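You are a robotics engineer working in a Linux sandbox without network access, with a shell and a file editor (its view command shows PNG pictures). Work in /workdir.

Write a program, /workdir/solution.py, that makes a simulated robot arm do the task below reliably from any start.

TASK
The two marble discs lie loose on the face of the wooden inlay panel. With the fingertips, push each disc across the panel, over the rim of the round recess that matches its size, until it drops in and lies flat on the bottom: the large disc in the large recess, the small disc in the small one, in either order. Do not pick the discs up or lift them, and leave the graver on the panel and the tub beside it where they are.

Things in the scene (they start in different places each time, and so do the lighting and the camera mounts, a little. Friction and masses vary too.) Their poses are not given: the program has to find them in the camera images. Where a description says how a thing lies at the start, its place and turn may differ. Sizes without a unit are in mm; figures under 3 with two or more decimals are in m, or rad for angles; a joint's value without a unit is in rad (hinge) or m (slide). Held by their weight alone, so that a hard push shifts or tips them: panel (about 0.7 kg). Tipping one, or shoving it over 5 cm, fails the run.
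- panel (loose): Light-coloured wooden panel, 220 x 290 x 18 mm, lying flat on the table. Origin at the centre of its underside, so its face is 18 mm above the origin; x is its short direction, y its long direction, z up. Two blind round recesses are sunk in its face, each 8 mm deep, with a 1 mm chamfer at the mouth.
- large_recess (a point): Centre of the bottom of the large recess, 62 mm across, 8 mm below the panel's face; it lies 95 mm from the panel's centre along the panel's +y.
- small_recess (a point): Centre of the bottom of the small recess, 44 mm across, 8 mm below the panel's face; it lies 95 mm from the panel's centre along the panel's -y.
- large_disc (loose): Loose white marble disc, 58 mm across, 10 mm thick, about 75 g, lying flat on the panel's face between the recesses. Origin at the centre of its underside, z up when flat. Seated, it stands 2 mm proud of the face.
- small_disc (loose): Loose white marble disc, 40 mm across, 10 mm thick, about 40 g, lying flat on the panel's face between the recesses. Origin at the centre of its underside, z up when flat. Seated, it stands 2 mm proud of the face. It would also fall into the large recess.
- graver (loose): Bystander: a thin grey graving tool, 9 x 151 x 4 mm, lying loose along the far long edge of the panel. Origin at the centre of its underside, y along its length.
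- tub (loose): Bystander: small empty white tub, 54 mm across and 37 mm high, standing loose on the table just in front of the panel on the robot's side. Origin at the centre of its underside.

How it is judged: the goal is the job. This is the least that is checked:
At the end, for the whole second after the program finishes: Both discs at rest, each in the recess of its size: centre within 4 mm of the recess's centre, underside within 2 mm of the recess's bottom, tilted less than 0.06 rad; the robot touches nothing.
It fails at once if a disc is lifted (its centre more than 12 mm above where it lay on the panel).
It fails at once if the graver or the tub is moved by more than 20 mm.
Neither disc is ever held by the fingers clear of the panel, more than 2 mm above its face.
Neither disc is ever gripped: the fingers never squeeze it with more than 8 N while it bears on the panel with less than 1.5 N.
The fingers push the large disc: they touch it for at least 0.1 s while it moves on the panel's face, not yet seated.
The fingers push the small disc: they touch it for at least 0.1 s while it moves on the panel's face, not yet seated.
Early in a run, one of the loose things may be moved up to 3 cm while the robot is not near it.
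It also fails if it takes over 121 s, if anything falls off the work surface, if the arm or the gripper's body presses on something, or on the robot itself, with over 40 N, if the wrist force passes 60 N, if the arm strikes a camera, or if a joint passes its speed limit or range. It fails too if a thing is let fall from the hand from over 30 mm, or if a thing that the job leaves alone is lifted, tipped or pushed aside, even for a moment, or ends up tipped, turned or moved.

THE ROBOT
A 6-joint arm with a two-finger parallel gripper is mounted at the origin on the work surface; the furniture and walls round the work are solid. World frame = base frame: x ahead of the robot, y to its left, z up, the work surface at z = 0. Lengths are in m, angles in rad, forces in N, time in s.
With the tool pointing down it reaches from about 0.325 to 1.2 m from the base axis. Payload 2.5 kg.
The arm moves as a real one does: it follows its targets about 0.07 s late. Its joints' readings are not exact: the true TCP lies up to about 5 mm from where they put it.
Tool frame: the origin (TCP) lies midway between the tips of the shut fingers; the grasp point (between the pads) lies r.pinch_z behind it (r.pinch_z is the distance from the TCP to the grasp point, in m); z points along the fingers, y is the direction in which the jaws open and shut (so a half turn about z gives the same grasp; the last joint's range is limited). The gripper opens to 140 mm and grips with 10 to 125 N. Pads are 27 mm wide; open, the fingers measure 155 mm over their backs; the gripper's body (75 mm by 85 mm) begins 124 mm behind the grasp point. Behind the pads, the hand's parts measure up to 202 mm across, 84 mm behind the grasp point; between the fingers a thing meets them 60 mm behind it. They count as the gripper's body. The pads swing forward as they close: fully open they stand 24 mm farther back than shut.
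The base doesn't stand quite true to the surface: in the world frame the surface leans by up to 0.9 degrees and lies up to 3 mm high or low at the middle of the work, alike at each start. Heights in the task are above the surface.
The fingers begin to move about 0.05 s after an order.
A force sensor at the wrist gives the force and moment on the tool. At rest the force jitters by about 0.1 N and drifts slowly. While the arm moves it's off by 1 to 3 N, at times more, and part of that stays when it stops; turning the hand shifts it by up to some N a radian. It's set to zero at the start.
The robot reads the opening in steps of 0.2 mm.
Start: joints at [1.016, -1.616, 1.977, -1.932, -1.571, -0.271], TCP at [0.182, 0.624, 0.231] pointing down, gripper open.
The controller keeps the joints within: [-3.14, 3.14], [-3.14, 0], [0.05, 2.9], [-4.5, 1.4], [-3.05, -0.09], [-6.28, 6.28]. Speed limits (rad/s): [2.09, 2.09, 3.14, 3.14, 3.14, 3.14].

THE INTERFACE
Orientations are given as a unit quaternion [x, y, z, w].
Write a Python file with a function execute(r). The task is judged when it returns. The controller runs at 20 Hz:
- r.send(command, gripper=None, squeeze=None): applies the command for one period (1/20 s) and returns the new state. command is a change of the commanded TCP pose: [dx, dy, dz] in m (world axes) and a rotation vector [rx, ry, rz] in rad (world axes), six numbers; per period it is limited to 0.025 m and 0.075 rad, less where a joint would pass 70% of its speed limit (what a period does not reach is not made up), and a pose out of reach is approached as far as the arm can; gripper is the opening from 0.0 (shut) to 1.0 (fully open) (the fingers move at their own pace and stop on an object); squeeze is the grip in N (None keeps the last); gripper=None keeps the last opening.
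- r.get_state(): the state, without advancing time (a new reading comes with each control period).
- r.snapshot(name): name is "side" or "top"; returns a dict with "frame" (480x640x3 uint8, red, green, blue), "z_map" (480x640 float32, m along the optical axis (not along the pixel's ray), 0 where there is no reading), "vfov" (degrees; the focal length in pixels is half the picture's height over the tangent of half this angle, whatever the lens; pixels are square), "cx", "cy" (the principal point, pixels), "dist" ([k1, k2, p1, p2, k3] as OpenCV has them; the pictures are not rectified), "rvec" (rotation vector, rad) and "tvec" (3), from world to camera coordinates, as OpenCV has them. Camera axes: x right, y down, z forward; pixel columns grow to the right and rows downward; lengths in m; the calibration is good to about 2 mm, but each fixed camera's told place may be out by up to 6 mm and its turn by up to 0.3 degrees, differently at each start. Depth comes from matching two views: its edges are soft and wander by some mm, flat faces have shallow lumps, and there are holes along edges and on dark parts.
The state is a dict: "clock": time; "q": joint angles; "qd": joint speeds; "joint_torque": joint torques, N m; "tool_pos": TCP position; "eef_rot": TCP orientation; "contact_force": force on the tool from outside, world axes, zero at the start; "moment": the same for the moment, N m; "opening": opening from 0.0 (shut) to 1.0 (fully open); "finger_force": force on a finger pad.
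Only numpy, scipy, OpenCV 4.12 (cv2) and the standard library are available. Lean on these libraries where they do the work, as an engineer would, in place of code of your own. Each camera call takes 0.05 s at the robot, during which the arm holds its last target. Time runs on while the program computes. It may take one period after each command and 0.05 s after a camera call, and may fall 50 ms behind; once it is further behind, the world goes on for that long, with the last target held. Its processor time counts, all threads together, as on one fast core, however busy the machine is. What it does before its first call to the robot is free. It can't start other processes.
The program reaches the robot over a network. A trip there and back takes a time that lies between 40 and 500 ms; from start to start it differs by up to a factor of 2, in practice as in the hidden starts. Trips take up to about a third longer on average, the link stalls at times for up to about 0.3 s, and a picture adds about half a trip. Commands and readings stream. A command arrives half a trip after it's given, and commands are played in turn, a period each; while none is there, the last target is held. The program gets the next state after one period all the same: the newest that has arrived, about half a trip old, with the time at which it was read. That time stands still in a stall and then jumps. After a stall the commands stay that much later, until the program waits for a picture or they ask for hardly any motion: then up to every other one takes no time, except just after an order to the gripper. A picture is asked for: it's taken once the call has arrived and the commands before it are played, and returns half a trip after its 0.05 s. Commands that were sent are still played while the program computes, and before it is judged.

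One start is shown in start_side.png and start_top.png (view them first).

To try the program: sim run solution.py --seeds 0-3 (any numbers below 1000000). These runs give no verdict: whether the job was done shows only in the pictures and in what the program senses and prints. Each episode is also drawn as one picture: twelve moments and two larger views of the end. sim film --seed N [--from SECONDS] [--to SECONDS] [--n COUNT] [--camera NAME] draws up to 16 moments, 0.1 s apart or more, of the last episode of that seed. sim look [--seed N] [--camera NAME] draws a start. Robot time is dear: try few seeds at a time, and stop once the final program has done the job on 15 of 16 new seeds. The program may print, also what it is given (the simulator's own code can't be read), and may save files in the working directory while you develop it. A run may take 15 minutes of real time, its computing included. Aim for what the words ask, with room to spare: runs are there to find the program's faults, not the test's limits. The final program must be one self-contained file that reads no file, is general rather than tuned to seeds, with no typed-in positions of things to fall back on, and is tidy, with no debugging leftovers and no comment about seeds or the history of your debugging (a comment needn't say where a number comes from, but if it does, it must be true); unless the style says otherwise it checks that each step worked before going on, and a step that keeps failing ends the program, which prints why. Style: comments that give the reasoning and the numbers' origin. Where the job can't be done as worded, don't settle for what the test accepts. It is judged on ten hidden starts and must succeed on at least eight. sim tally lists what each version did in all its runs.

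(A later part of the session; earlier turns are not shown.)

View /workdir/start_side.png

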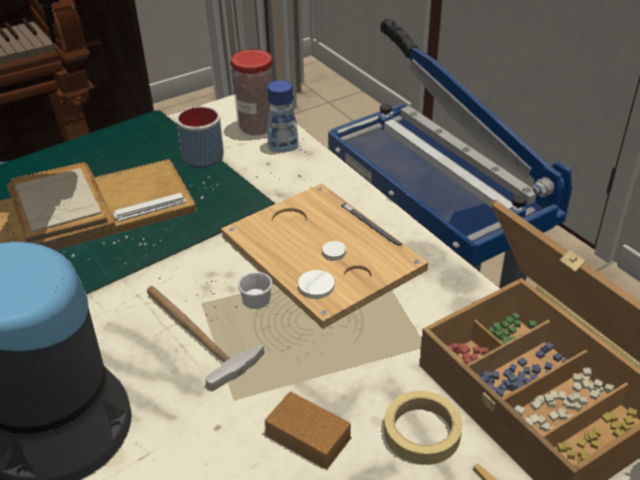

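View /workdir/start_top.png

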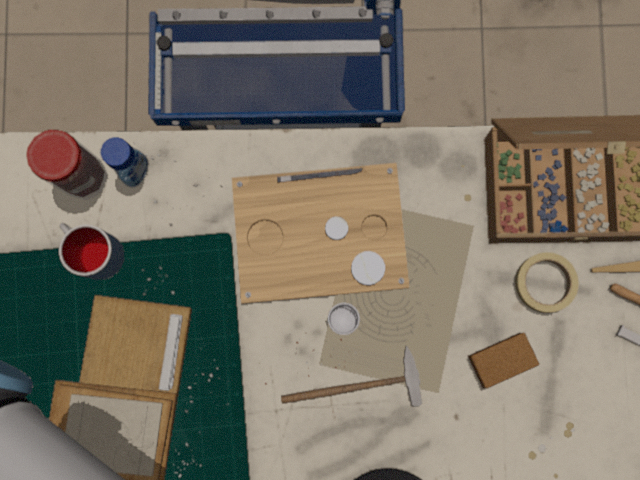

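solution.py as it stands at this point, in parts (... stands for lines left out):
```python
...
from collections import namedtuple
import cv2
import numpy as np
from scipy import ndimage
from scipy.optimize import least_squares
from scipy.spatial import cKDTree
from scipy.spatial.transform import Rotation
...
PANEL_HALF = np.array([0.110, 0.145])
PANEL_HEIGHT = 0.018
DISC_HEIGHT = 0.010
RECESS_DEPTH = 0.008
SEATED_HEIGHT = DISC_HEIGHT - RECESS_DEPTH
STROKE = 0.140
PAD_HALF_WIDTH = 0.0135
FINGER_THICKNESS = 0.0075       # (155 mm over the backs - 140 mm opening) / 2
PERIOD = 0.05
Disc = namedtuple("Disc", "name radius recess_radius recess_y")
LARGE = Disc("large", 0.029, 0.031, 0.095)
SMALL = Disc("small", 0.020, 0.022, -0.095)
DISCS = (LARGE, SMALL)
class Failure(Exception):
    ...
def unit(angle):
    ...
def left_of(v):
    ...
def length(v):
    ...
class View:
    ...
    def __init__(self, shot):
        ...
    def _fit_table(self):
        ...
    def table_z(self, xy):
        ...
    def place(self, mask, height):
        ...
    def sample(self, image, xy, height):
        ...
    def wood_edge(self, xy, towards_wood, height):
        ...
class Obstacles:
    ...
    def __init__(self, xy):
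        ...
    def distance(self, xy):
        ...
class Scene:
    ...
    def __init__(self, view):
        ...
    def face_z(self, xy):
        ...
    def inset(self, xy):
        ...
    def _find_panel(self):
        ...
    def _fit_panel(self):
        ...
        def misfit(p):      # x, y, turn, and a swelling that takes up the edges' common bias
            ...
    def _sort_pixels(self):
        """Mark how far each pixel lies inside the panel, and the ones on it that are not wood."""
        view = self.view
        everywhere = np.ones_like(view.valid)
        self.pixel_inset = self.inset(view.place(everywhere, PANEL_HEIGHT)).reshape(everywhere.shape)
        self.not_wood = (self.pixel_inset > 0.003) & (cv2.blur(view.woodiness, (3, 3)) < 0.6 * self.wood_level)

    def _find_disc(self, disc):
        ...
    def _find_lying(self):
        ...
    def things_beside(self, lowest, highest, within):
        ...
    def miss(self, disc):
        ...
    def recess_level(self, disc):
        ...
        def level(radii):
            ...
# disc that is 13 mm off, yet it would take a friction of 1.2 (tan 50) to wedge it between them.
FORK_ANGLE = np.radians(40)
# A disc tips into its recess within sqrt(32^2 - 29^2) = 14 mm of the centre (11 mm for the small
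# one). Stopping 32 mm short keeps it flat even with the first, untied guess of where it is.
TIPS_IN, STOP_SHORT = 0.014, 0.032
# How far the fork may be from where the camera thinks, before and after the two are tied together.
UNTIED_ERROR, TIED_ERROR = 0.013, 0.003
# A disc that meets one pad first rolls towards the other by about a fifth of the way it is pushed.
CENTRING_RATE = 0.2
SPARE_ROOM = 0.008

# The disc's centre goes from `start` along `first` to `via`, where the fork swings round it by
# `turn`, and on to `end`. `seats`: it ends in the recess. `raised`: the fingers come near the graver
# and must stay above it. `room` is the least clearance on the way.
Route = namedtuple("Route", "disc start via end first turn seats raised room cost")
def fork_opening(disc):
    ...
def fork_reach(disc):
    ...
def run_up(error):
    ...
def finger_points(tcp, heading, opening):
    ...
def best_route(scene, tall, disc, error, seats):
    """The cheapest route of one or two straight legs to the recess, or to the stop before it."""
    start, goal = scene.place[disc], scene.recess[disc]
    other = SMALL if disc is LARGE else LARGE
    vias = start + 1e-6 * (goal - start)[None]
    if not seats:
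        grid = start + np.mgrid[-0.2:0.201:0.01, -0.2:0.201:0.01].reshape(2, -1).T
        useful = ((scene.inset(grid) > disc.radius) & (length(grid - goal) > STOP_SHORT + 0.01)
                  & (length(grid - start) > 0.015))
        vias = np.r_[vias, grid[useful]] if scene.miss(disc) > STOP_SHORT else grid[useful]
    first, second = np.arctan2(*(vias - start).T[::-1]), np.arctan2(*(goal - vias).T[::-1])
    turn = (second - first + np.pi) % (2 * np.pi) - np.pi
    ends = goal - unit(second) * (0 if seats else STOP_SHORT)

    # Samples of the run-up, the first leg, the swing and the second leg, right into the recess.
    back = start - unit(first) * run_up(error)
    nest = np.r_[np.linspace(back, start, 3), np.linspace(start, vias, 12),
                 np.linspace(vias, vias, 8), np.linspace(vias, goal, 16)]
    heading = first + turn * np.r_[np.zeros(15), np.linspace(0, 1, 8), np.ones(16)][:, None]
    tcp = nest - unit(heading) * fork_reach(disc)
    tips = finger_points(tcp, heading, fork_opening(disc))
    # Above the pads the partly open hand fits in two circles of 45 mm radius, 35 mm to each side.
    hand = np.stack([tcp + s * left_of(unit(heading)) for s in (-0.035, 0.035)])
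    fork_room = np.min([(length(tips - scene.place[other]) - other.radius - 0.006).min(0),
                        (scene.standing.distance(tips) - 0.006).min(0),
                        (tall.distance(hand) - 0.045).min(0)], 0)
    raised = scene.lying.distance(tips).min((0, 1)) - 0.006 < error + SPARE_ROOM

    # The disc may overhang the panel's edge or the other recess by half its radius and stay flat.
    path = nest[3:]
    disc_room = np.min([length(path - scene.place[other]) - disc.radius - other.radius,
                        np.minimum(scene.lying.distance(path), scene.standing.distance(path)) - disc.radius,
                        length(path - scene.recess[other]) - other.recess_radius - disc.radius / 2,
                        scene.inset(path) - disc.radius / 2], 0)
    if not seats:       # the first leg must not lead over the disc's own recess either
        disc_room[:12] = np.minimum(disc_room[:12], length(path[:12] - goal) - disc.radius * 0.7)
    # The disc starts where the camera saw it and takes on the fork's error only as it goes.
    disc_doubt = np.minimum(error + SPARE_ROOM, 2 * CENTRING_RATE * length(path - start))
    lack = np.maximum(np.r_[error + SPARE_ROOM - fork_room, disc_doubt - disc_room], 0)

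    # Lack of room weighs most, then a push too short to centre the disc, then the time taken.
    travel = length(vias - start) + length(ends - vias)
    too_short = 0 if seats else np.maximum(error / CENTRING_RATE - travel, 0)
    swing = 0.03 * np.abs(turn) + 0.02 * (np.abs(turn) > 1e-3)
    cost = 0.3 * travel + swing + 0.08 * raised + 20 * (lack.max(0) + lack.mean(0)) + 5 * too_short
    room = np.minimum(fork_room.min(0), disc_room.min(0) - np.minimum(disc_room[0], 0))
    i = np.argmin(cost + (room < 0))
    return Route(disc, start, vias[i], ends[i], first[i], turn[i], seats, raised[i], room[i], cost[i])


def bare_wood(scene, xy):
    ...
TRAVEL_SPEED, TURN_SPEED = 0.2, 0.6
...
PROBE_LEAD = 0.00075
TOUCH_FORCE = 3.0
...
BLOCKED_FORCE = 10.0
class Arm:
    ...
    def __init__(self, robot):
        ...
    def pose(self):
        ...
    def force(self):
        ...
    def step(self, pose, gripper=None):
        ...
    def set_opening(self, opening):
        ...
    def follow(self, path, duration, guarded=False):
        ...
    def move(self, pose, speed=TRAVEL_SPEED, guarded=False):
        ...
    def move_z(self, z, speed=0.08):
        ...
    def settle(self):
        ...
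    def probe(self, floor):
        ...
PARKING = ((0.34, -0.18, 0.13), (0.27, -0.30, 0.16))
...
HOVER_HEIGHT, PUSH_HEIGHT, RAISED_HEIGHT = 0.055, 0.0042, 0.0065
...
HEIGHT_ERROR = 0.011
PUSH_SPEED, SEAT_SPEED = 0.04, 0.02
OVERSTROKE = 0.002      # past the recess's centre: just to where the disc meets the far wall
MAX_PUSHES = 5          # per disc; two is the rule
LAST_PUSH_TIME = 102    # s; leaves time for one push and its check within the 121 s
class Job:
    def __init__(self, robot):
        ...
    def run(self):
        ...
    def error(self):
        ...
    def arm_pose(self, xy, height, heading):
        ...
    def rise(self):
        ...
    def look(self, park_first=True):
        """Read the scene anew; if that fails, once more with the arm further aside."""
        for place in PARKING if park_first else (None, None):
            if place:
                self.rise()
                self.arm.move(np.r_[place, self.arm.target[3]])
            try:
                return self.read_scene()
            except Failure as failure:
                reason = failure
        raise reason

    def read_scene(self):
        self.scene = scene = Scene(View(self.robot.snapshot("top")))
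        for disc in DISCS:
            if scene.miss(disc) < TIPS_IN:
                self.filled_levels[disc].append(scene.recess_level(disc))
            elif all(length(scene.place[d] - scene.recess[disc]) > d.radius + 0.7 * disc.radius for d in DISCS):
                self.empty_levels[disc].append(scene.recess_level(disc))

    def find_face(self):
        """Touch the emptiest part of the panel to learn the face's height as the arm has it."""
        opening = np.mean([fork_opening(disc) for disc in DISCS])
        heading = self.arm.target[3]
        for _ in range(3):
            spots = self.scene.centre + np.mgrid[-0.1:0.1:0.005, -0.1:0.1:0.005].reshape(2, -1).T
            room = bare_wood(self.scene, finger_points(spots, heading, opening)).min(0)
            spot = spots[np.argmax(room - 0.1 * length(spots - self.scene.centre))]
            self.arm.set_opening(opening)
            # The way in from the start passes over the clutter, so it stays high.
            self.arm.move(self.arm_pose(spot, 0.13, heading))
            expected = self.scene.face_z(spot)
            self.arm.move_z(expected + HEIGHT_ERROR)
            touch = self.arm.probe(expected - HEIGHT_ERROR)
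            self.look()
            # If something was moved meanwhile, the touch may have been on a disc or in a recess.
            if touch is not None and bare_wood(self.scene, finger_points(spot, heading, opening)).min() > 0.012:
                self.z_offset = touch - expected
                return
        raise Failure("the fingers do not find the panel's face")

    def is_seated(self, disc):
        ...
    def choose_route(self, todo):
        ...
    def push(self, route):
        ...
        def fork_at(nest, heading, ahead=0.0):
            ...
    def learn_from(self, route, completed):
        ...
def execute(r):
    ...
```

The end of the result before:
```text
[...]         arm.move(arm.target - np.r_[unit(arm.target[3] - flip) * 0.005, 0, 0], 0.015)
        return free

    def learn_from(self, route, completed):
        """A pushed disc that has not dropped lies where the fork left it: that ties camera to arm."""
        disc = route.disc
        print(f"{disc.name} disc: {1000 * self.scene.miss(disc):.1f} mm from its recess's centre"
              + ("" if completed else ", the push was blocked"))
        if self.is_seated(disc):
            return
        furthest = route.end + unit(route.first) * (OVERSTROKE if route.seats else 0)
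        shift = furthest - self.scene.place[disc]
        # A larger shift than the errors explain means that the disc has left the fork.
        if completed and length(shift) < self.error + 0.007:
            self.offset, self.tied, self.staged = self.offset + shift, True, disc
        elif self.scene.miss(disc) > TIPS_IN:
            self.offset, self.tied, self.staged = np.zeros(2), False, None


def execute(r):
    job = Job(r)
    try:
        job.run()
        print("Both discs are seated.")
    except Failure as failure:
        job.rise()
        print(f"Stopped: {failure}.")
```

```bash
cd /workdir; python3 - <<'E'
def rep(s,a,b):
    assert s.count(a)==1,a
    return s.replace(a,b)
s=open('p1.py').read()
s=rep(s,"        self.not_wood = (self.pixel_inset > 0.003) & (cv2.blur(view.woodiness, (3, 3)) < 0.6 * self.wood_level)","        pale = cv2.blur(view.woodiness, (3, 3)) < 0.6 * self.wood_level\n        self.not_wood = pale & (self.pixel_inset > 0.003)")
open('p1.py','w').write(s)
s=open('p2.py').read()
s=rep(s,"            if scene.miss(disc) < TIPS_IN:\n","            uncovered = min(length(scene.place[d] - scene.recess[disc]) - d.radius for d in DISCS)\n            if scene.miss(disc) < TIPS_IN:\n")
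s=rep(s,"all(length(scene.place[d] - scene.recess[disc]) > d.radius + 0.7 * disc.radius for d in DISCS)","uncovered > 0.7 * disc.radius")
s=rep(s,"            if touch is not None and bare_wood(self.scene, finger_points(spot, heading, opening)).min() > 0.012:","            on_wood = bare_wood(self.scene, finger_points(spot, heading, opening)).min() > 0.012\n            if touch is not None and on_wood:")
s=rep(s,"hand fits in two circles","hand is taken as two circles")
s=rep(s,"rolls towards the other by about a fifth of the way it is pushed.","rolls towards the other, by an estimated fifth of its travel.")
s=rep(s,"    vias = start + 1e-6 * (goal - start)[None]\n","    vias = start + 1e-6 * (goal - start)[None]      # the straight route: a first leg of no length\n")
s=rep(s,'"""Read the scene anew; if that fails, once more with the arm further aside."""','"""Read the scene anew, in up to two tries; when parking, the second is from further aside."""')
open('p2.py','w').write(s)
E
cat p1.py p2.py > solution.py; cat solution.py dbg.py > dev.py
python3 - <<'E'
from solution import *
import pickle,glob
for f in glob.glob('data/r_*'):
    o=pickle.load(open(f,'rb')); s=o['log'][0]; a=Scene(View(s)); out=[]
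    for xy,sz in((np.median(a.lying.tree.data,0),(100,26)),(np.median(a.standing.tree.data[a.standing.tree.data[:,0]<a.centre[0]-.08],0),(40,36))):
        uv=cv2.projectPoints(np.r_[xy,.02][None],s['rvec'],s['tvec'],a.view.intrinsics,s['dist'])[0].ravel()
        A,B=[cv2.getRectSubPix(View(t).woodiness,sz,tuple(uv)) for t in(s,o['log'][-1])]
        W=cv2.findTransformECC(A,B,np.eye(2,3,dtype='f4'),cv2.MOTION_TRANSLATION)[1]; out.append(1.8*length(W[:,2]))
    print(f,'graver %.2f tub %.2f mm'%tuple(out))
E
sim run solution.py --seeds 100-115
```

```text
data/r_510.7_82.1.pkl graver 0.17 tub 0.01 mm
data/r_531.7_81.0.pkl graver 0.38 tub 0.04 mm
data/r_484.2_70.8.pkl graver 0.34 tub 0.01 mm
data/r_464.6_8.6.pkl graver 0.51 tub 10.60 mm
data/r_459.3_28.1.pkl graver 0.20 tub 1.10 mm
data/r_484.5_70.7.pkl graver 0.73 tub 0.09 mm
data/r_545.5_16.1.pkl graver 0.29 tub 0.08 mm
data/r_522.9_79.5.pkl graver 0.35 tub 0.13 mm
data/r_542.7_5.2.pkl graver 0.18 tub 0.93 mm
data/r_518.3_84.3.pkl graver 0.33 tub 0.17 mm
data/r_497.3_69.5.pkl graver 0.45 tub 0.06 mm
data/r_523.0_49.6.pkl graver 0.42 tub 0.11 mm
seed 100: ran (69.01 s, 0.48 s of it while the program computed)
  peaks (forces smoothed over 0.04 s; joint_speed as a share of its limit): {'wrist_N': 15.64, 'joint_speed': 0.39}
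  printed:
    large disc: 43.5 mm from its recess's centre
    large disc: 2.0 mm from its recess's centre
    small disc: 32.1 mm from its recess's centre
    small disc: 1.6 mm from its recess's centre
    Both discs are seated.
seed 101: ran (66.21 s, 0.47 s of it while the program computed)
  peaks (forces smoothed over 0.04 s; joint_speed as a share of its limit): {'wrist_N': 13.93, 'joint_speed': 0.43}
  printed:
    large disc: 34.9 mm from its recess's centre
    large disc: 1.9 mm from its recess's centre
    small disc: 32.8 mm from its recess's centre
    small disc: 1.9 mm from its recess's centre
    Both discs are seated.
seed 102: ran (79.65 s, 0.72 s of it while the program computed)
  peaks (forces smoothed over 0.04 s; joint_speed as a share of its limit): {'wrist_N': 10.56, 'joint_speed': 0.39}
  printed:
    large disc: 33.1 mm from its recess's centre
    large disc: 2.0 mm from its recess's centre
    small disc: 33.0 mm from its recess's centre
    small disc: 1.1 mm from its recess's centre
    Both discs are seated.
seed 103: ran (62.22 s, 0.64 s of it while the program computed)
  peaks (forces smoothed over 0.04 s; joint_speed as a share of its limit): {'wrist_N': 12.27, 'joint_speed': 0.38}
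  printed:
    large disc: 24.6 mm from its recess's centre
    large disc: 1.2 mm from its recess's centre
    small disc: 32.6 mm from its recess's centre
    small disc: 1.9 mm from its recess's centre
    Both discs are seated.
seed 104: ran (68.49 s, 0.45 s of it while the program computed)
  peaks (forces smoothed over 0.04 s; joint_speed as a share of its limit): {'wrist_N': 13.19, 'joint_speed': 0.4}
  printed:
    large disc: 36.8 mm from its recess's centre
    large disc: 1.8 mm from its recess's centre
    small disc: 32.4 mm from its recess's centre
    small disc: 1.9 mm from its recess's centre
    Both discs are seated.
seed 105: ran (68.32 s, 0.39 s of it while the program computed)
  peaks (forces smoothed over 0.04 s; joint_speed as a share of its limit): {'wrist_N': 13.85, 'joint_speed': 0.42}
  printed:
    small disc: 37.9 mm from its recess's centre
    small disc: 1.6 mm from its recess's centre
    large disc: 33.3 mm from its recess's centre
    large disc: 2.2 mm from its recess's centre
    Both discs are seated.
seed 106: ran (76.29 s, 0.5 s of it while the program computed)
  peaks (forces smoothed over 0.04 s; joint_speed as a share of its limit): {'wrist_N': 12.57, 'joint_speed': 0.4}
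  printed:
    large disc: 38.6 mm from its recess's centre
    small disc: 32.8 mm from its recess's centre
    small disc: 1.1 mm from its recess's centre
    large disc: 32.1 mm from its recess's centre
    large disc: 1.6 mm from its recess's centre
    Both discs are seated.
seed 107: ran (63.48 s, 0.66 s of it while the program computed)
  peaks (forces smoothed over 0.04 s; joint_speed as a share of its limit): {'wrist_N': 14.44, 'joint_speed': 0.37}
  printed:
    large disc: 38.7 mm from its recess's centre
    large disc: 1.8 mm from its recess's centre
    small disc: 33.1 mm from its recess's centre
    small disc: 1.3 mm from its recess's centre
    Both discs are seated.
seed 108: ran (66.3 s, 0.52 s of it while the program computed)
  peaks (forces smoothed over 0.04 s; joint_speed as a share of its limit): {'wrist_N': 18.75, 'joint_speed': 0.4}
  printed:
    large disc: 39.2 mm from its recess's centre
    large disc: 1.9 mm from its recess's centre
    small disc: 31.4 mm from its recess's centre
    small disc: 2.7 mm from its recess's centre
    Both discs are seated.
seed 109: ran (72.48 s, 0.51 s of it while the program computed)
  peaks (forces smoothed over 0.04 s; joint_speed as a share of its limit): {'wrist_N': 17.59, 'joint_speed': 0.41}
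  printed:
    large disc: 44.0 mm from its recess's centre
    large disc: 1.4 mm from its recess's centre
    small disc: 32.2 mm from its recess's centre
    small disc: 2.2 mm from its recess's centre
    Both discs are seated.
seed 110: ran (82.66 s, 0.78 s of it while the program computed)
  peaks (forces smoothed over 0.04 s; joint_speed as a share of its limit): {'wrist_N': 15.68, 'joint_speed': 0.41}
  printed:
    large disc: 42.3 mm from its recess's centre
    small disc: 32.6 mm from its recess's centre
    small disc: 1.2 mm from its recess's centre
    large disc: 32.3 mm from its recess's centre
    large disc: 1.2 mm from its recess's centre
    Both discs are seated.
seed 111: ran (73.71 s, 0.47 s of it while the program computed)
  peaks (forces smoothed over 0.04 s; joint_speed as a share of its limit): {'wrist_N': 14.16, 'joint_speed': 0.4}
  printed:
    large disc: 37.9 mm from its recess's centre
    large disc: 1.3 mm from its recess's centre
    small disc: 32.6 mm from its recess's centre
    small disc: 1.5 mm from its recess's centre
    Both discs are seated.
seed 112: ran (73.31 s, 0.38 s of it while the program computed)
  peaks (forces smoothed over 0.04 s; joint_speed as a share of its limit): {'wrist_N': 16.22, 'joint_speed': 0.4}
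  printed:
    small disc: 35.7 mm from its recess's centre
    small disc: 1.7 mm from its recess's centre
    large disc: 32.4 mm from its recess's centre
    large disc: 1.4 mm from its recess's centre
    Both discs are seated.
seed 113: ran (77.96 s, 0.42 s of it while the program computed)
  peaks (forces smoothed over 0.04 s; joint_speed as a share of its limit): {'wrist_N': 17.46, 'joint_speed': 0.45}
  printed:
    large disc: 31.5 mm from its recess's centre
    large disc: 1.7 mm from its recess's centre
    small disc: 32.1 mm from its recess's centre
    small disc: 2.1 mm from its recess's centre
    Both discs are seated.
seed 114: ran (77.45 s, 0.44 s of it while the program computed)
  peaks (forces smoothed over 0.04 s; joint_speed as a share of its limit): {'wrist_N': 13.77, 'joint_speed': 0.4}
  printed:
    large disc: 43.9 mm from its recess's centre
    large disc: 1.6 mm from its recess's centre
    small disc: 32.4 mm from its recess's centre
    small disc: 1.6 mm from its recess's centre
    Both discs are seated.
seed 115: ran (67.18 s, 0.3 s of it while the program computed)
  peaks (forces smoothed over 0.04 s; joint_speed as a share of its limit): {'wrist_N': 14.67, 'joint_speed': 0.41}
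  printed:
    large disc: 34.6 mm from its recess's centre
    large disc: 1.9 mm from its recess's centre
    small disc: 33.4 mm from its recess's centre
    small disc: 1.4 mm from its recess's centre
    Both discs are seated.
seed 100 drawn, picture: /workdir/pics/film_37_100.png
seed 101 drawn, picture: /workdir/pics/film_37_101.png
seed 102 drawn, picture: /workdir/pics/film_37_102.png
seed 103 drawn, picture: /workdir/pics/film_37_103.png
seed 104 drawn, picture: /workdir/pics/film_37_104.png
seed 105 drawn, picture: /workdir/pics/film_37_105.png
seed 106 drawn, picture: /workdir/pics/film_37_106.png
seed 107 drawn, picture: /workdir/pics/film_37_107.png
seed 108 drawn, picture: /workdir/pics/film_37_108.png
seed 109 drawn, picture: /workdir/pics/film_37_109.png
seed 110 drawn, picture: /workdir/pics/film_37_110.png
seed 111 drawn, picture: /workdir/pics/film_37_111.png
seed 112 drawn, picture: /workdir/pics/film_37_112.png
seed 113 drawn, picture: /workdir/pics/film_37_113.png
seed 114 drawn, picture: /workdir/pics/film_37_114.png
seed 115 drawn, picture: /workdir/pics/film_37_115.png
16 run
```

```bash
cd /workdir; python3 - <<'E'
from solution import *
import pickle
o=pickle.load(open('data/r_464.6_8.6.pkl','rb'))
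cv2.imwrite('v2.png',np.hstack([s['frame'][170:400,260:500,::-1] for s in o['log']]))
A=[]
for k in range(100,116):
    im=cv2.imread(f'pics/film_37_{k}.png')
    a=im[0:225,0:300].astype(int); b=im[450:675,900:1200].astype(int)
    d=cv2.resize(np.clip(np.abs(a-b)*3,0,255).astype('u1')[70:180,85:235],(200,147))
    e=cv2.resize(im[675+140:675+360,600+170:600+470],None,fx=1.5,fy=1.5,interpolation=cv2.INTER_CUBIC)
    e=np.vstack([e,np.hstack([cv2.resize(a.astype('u1')[70:180,85:235],(200,147)),d,np.zeros((147,50,3),'u1')])]); cv2.putText(e,str(k),(3,18),0,.6,(0,255,255),2); A.append(e)
cv2.imwrite('v.png',np.vstack([np.hstack(A[i:i+4]) for i in range(0,16,4)]))
E
sim film --seed 5 --from 0 --to 16 --n 16; sim tally
```

View /workdir/v.png

View /workdir/v2.png

```text
picture: /workdir/pics/part_1_5.png
version 1, grab.py: 8 runs, on seeds 0-7; peak wrist force 0 N, highest fall 0 mm, largest shift of a thing to be left alone 0 mm
version 2, exp.py: 1 runs, on seeds 1; peak wrist force 26 N, highest fall 0 mm, largest shift of a thing to be left alone 1 mm
version 3, dev.py: 4 runs, on seeds 0-3; peak wrist force 24 N, highest fall 1 mm, largest shift of a thing to be left alone 1 mm
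version 4, fault.py: 3 runs, on seeds 3-5; peak wrist force 16 N, highest fall 1 mm, largest shift of a thing to be left alone 0 mm
version 5, fault.py: 3 runs, on seeds 6-8; peak wrist force 17 N, highest fall 1 mm, largest shift of a thing to be left alone 0 mm
version 6, fault.py: 2 runs, on seeds 9-10; peak wrist force 18 N, highest fall 1 mm, largest shift of a thing to be left alone 0 mm
version 7, solution.py as it stands: 16 runs, on seeds 100-115; peak wrist force 19 N, highest fall 1 mm, largest shift of a thing to be left alone 0 mm
```

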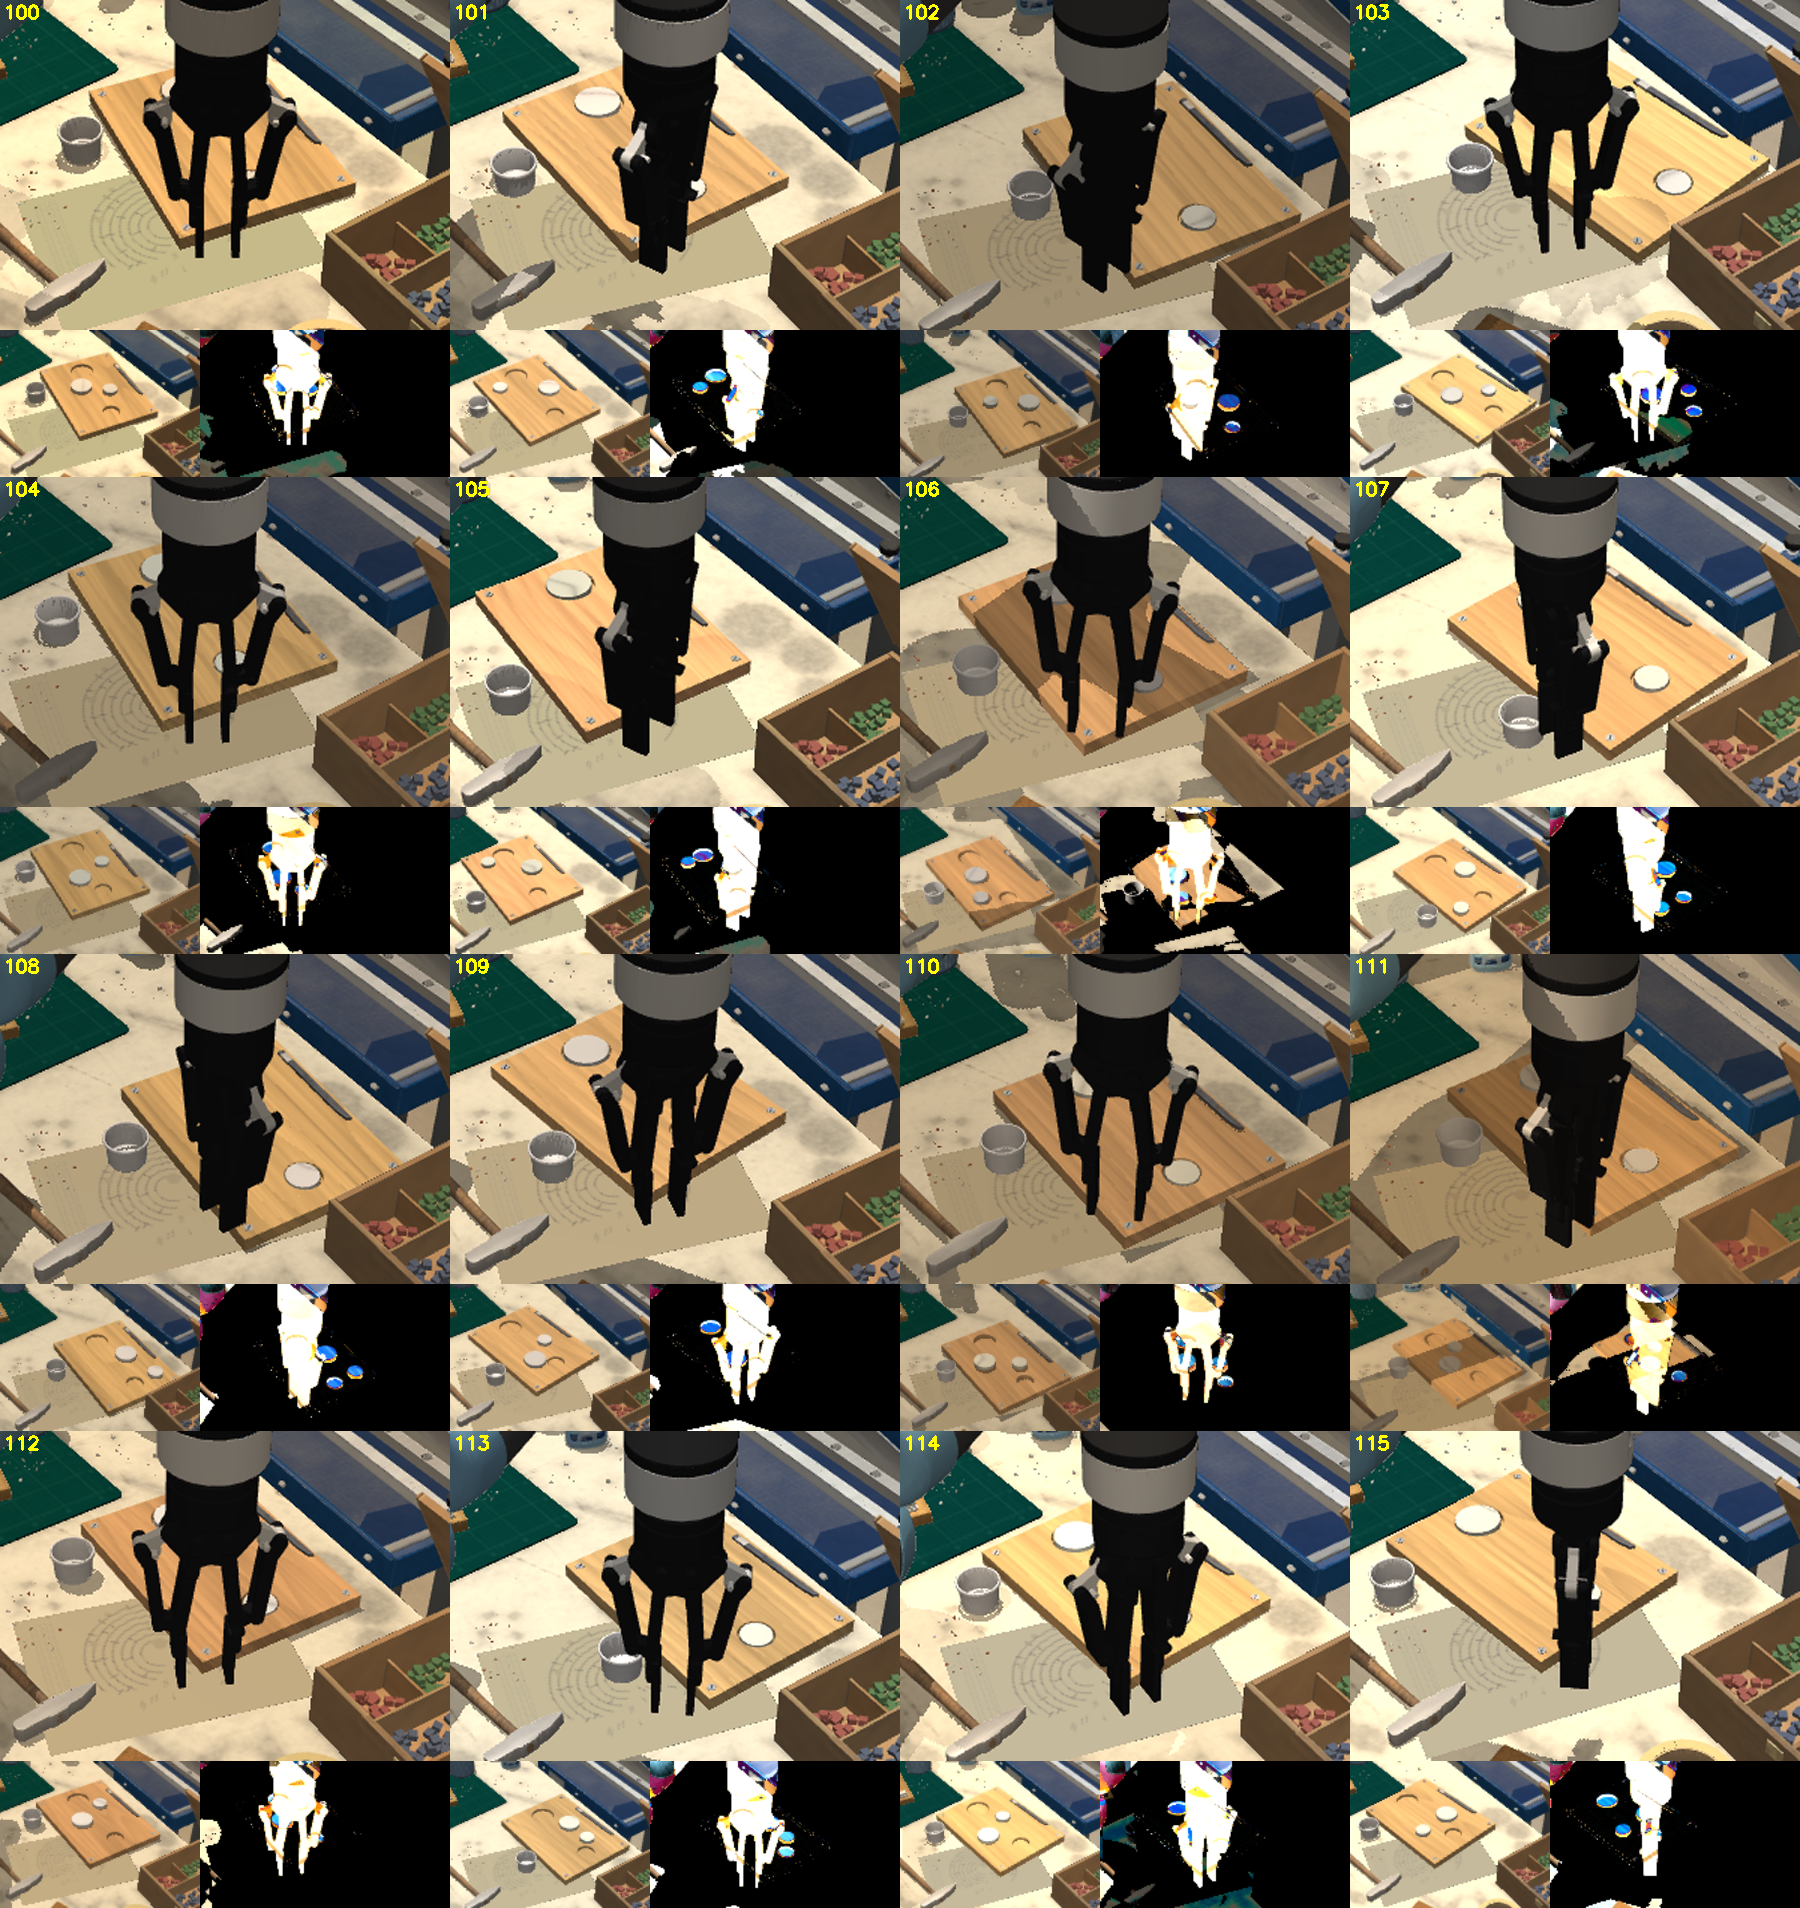

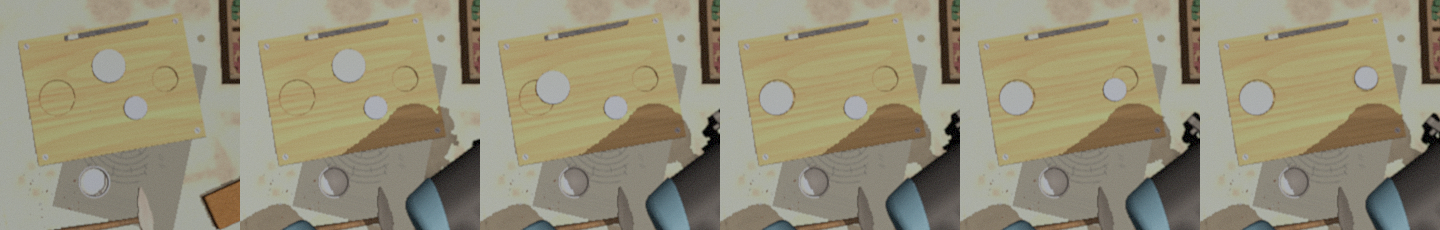

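```bash
cd /workdir; python3 - <<'E'
import cv2,numpy as np
A=[]
for k in range(100,116):
    e=cv2.resize(cv2.imread(f'pics/film_37_{k}.png')[675+105:675+345,180:460],None,fx=1.4,fy=1.4,interpolation=cv2.INTER_CUBIC)
    cv2.putText(e,str(k),(3,18),0,.6,(0,255,255),2); A.append(e)
cv2.imwrite('v.png',np.vstack([np.hstack(A[i:i+4]) for i in range(0,16,4)]))
E
sim tally | tail -1; grep -n -i -E "seed|pickle|open\(" solution.py
```

View /workdir/v.png

```text
version 7, solution.py as it stands: 16 runs, on seeds 100-115; peak wrist force 19 N, highest fall 1 mm, largest shift of a thing to be left alone 0 mm
```

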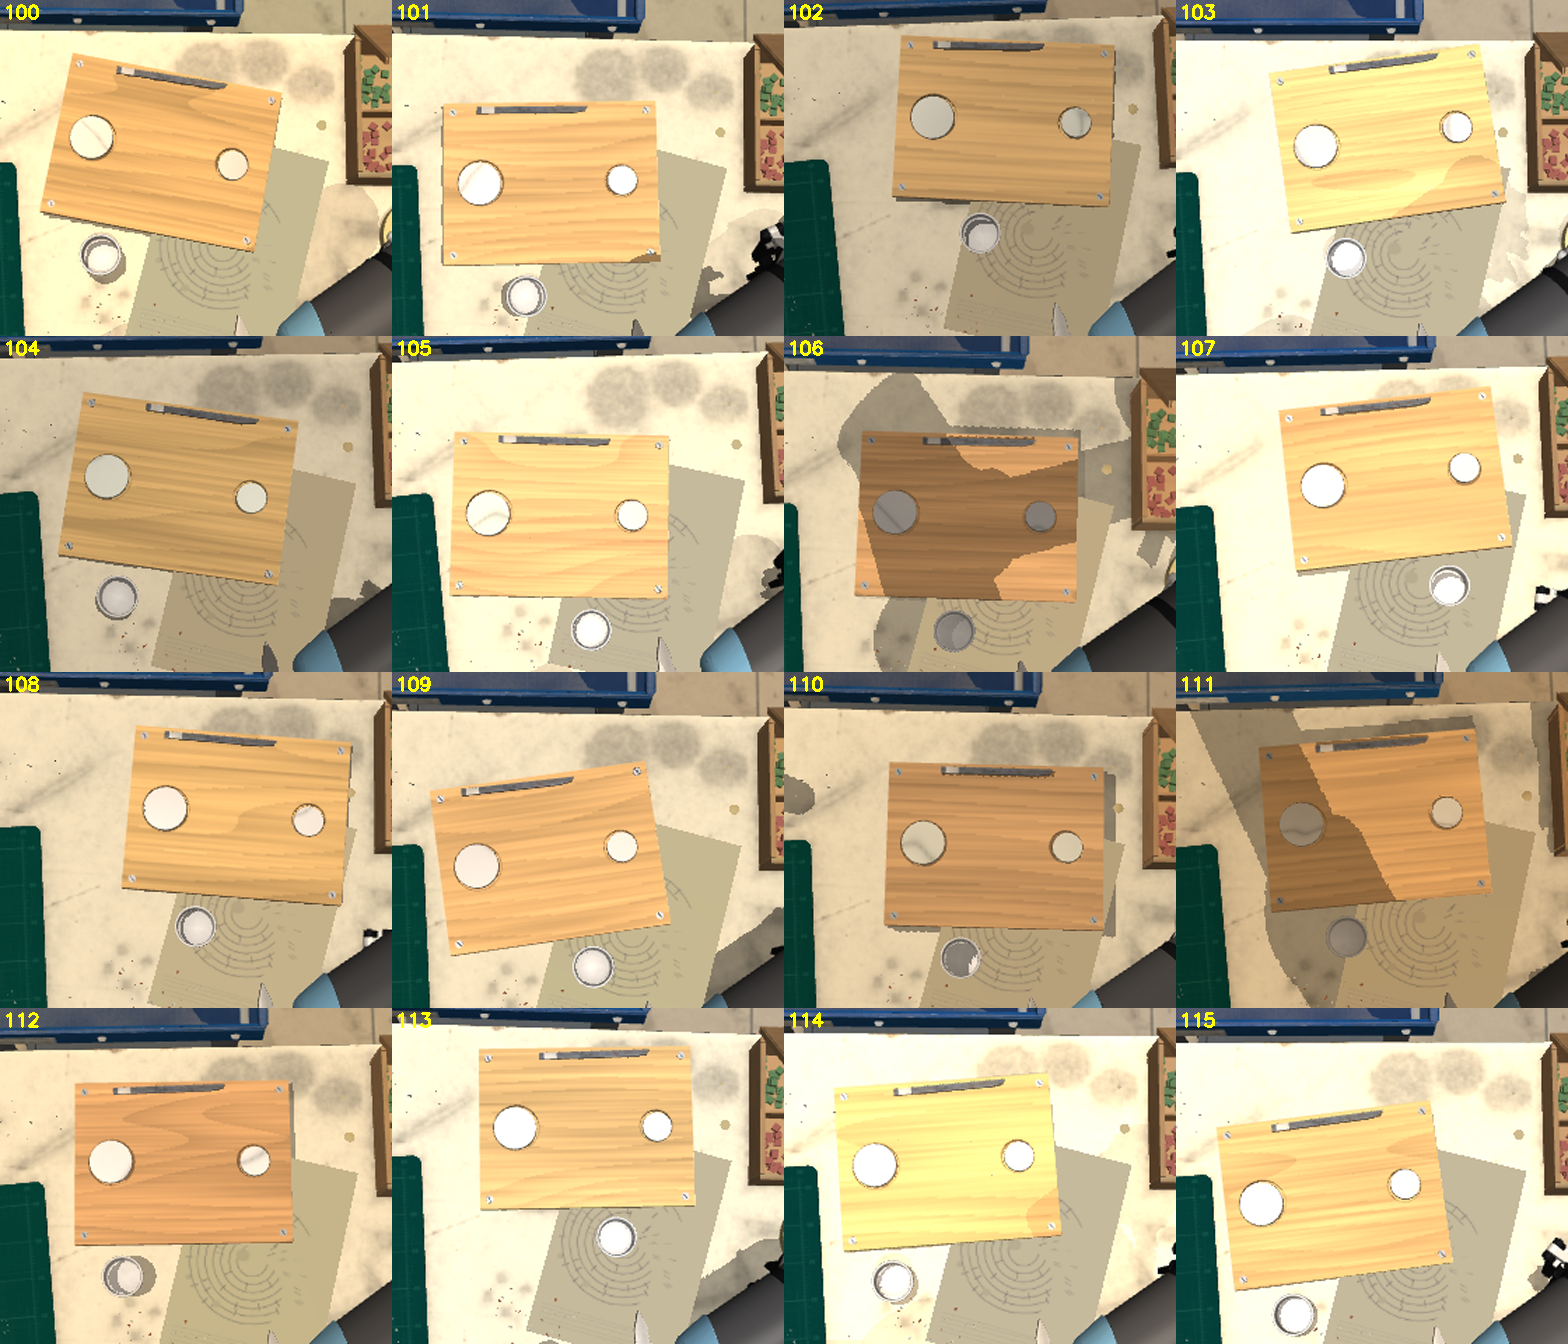

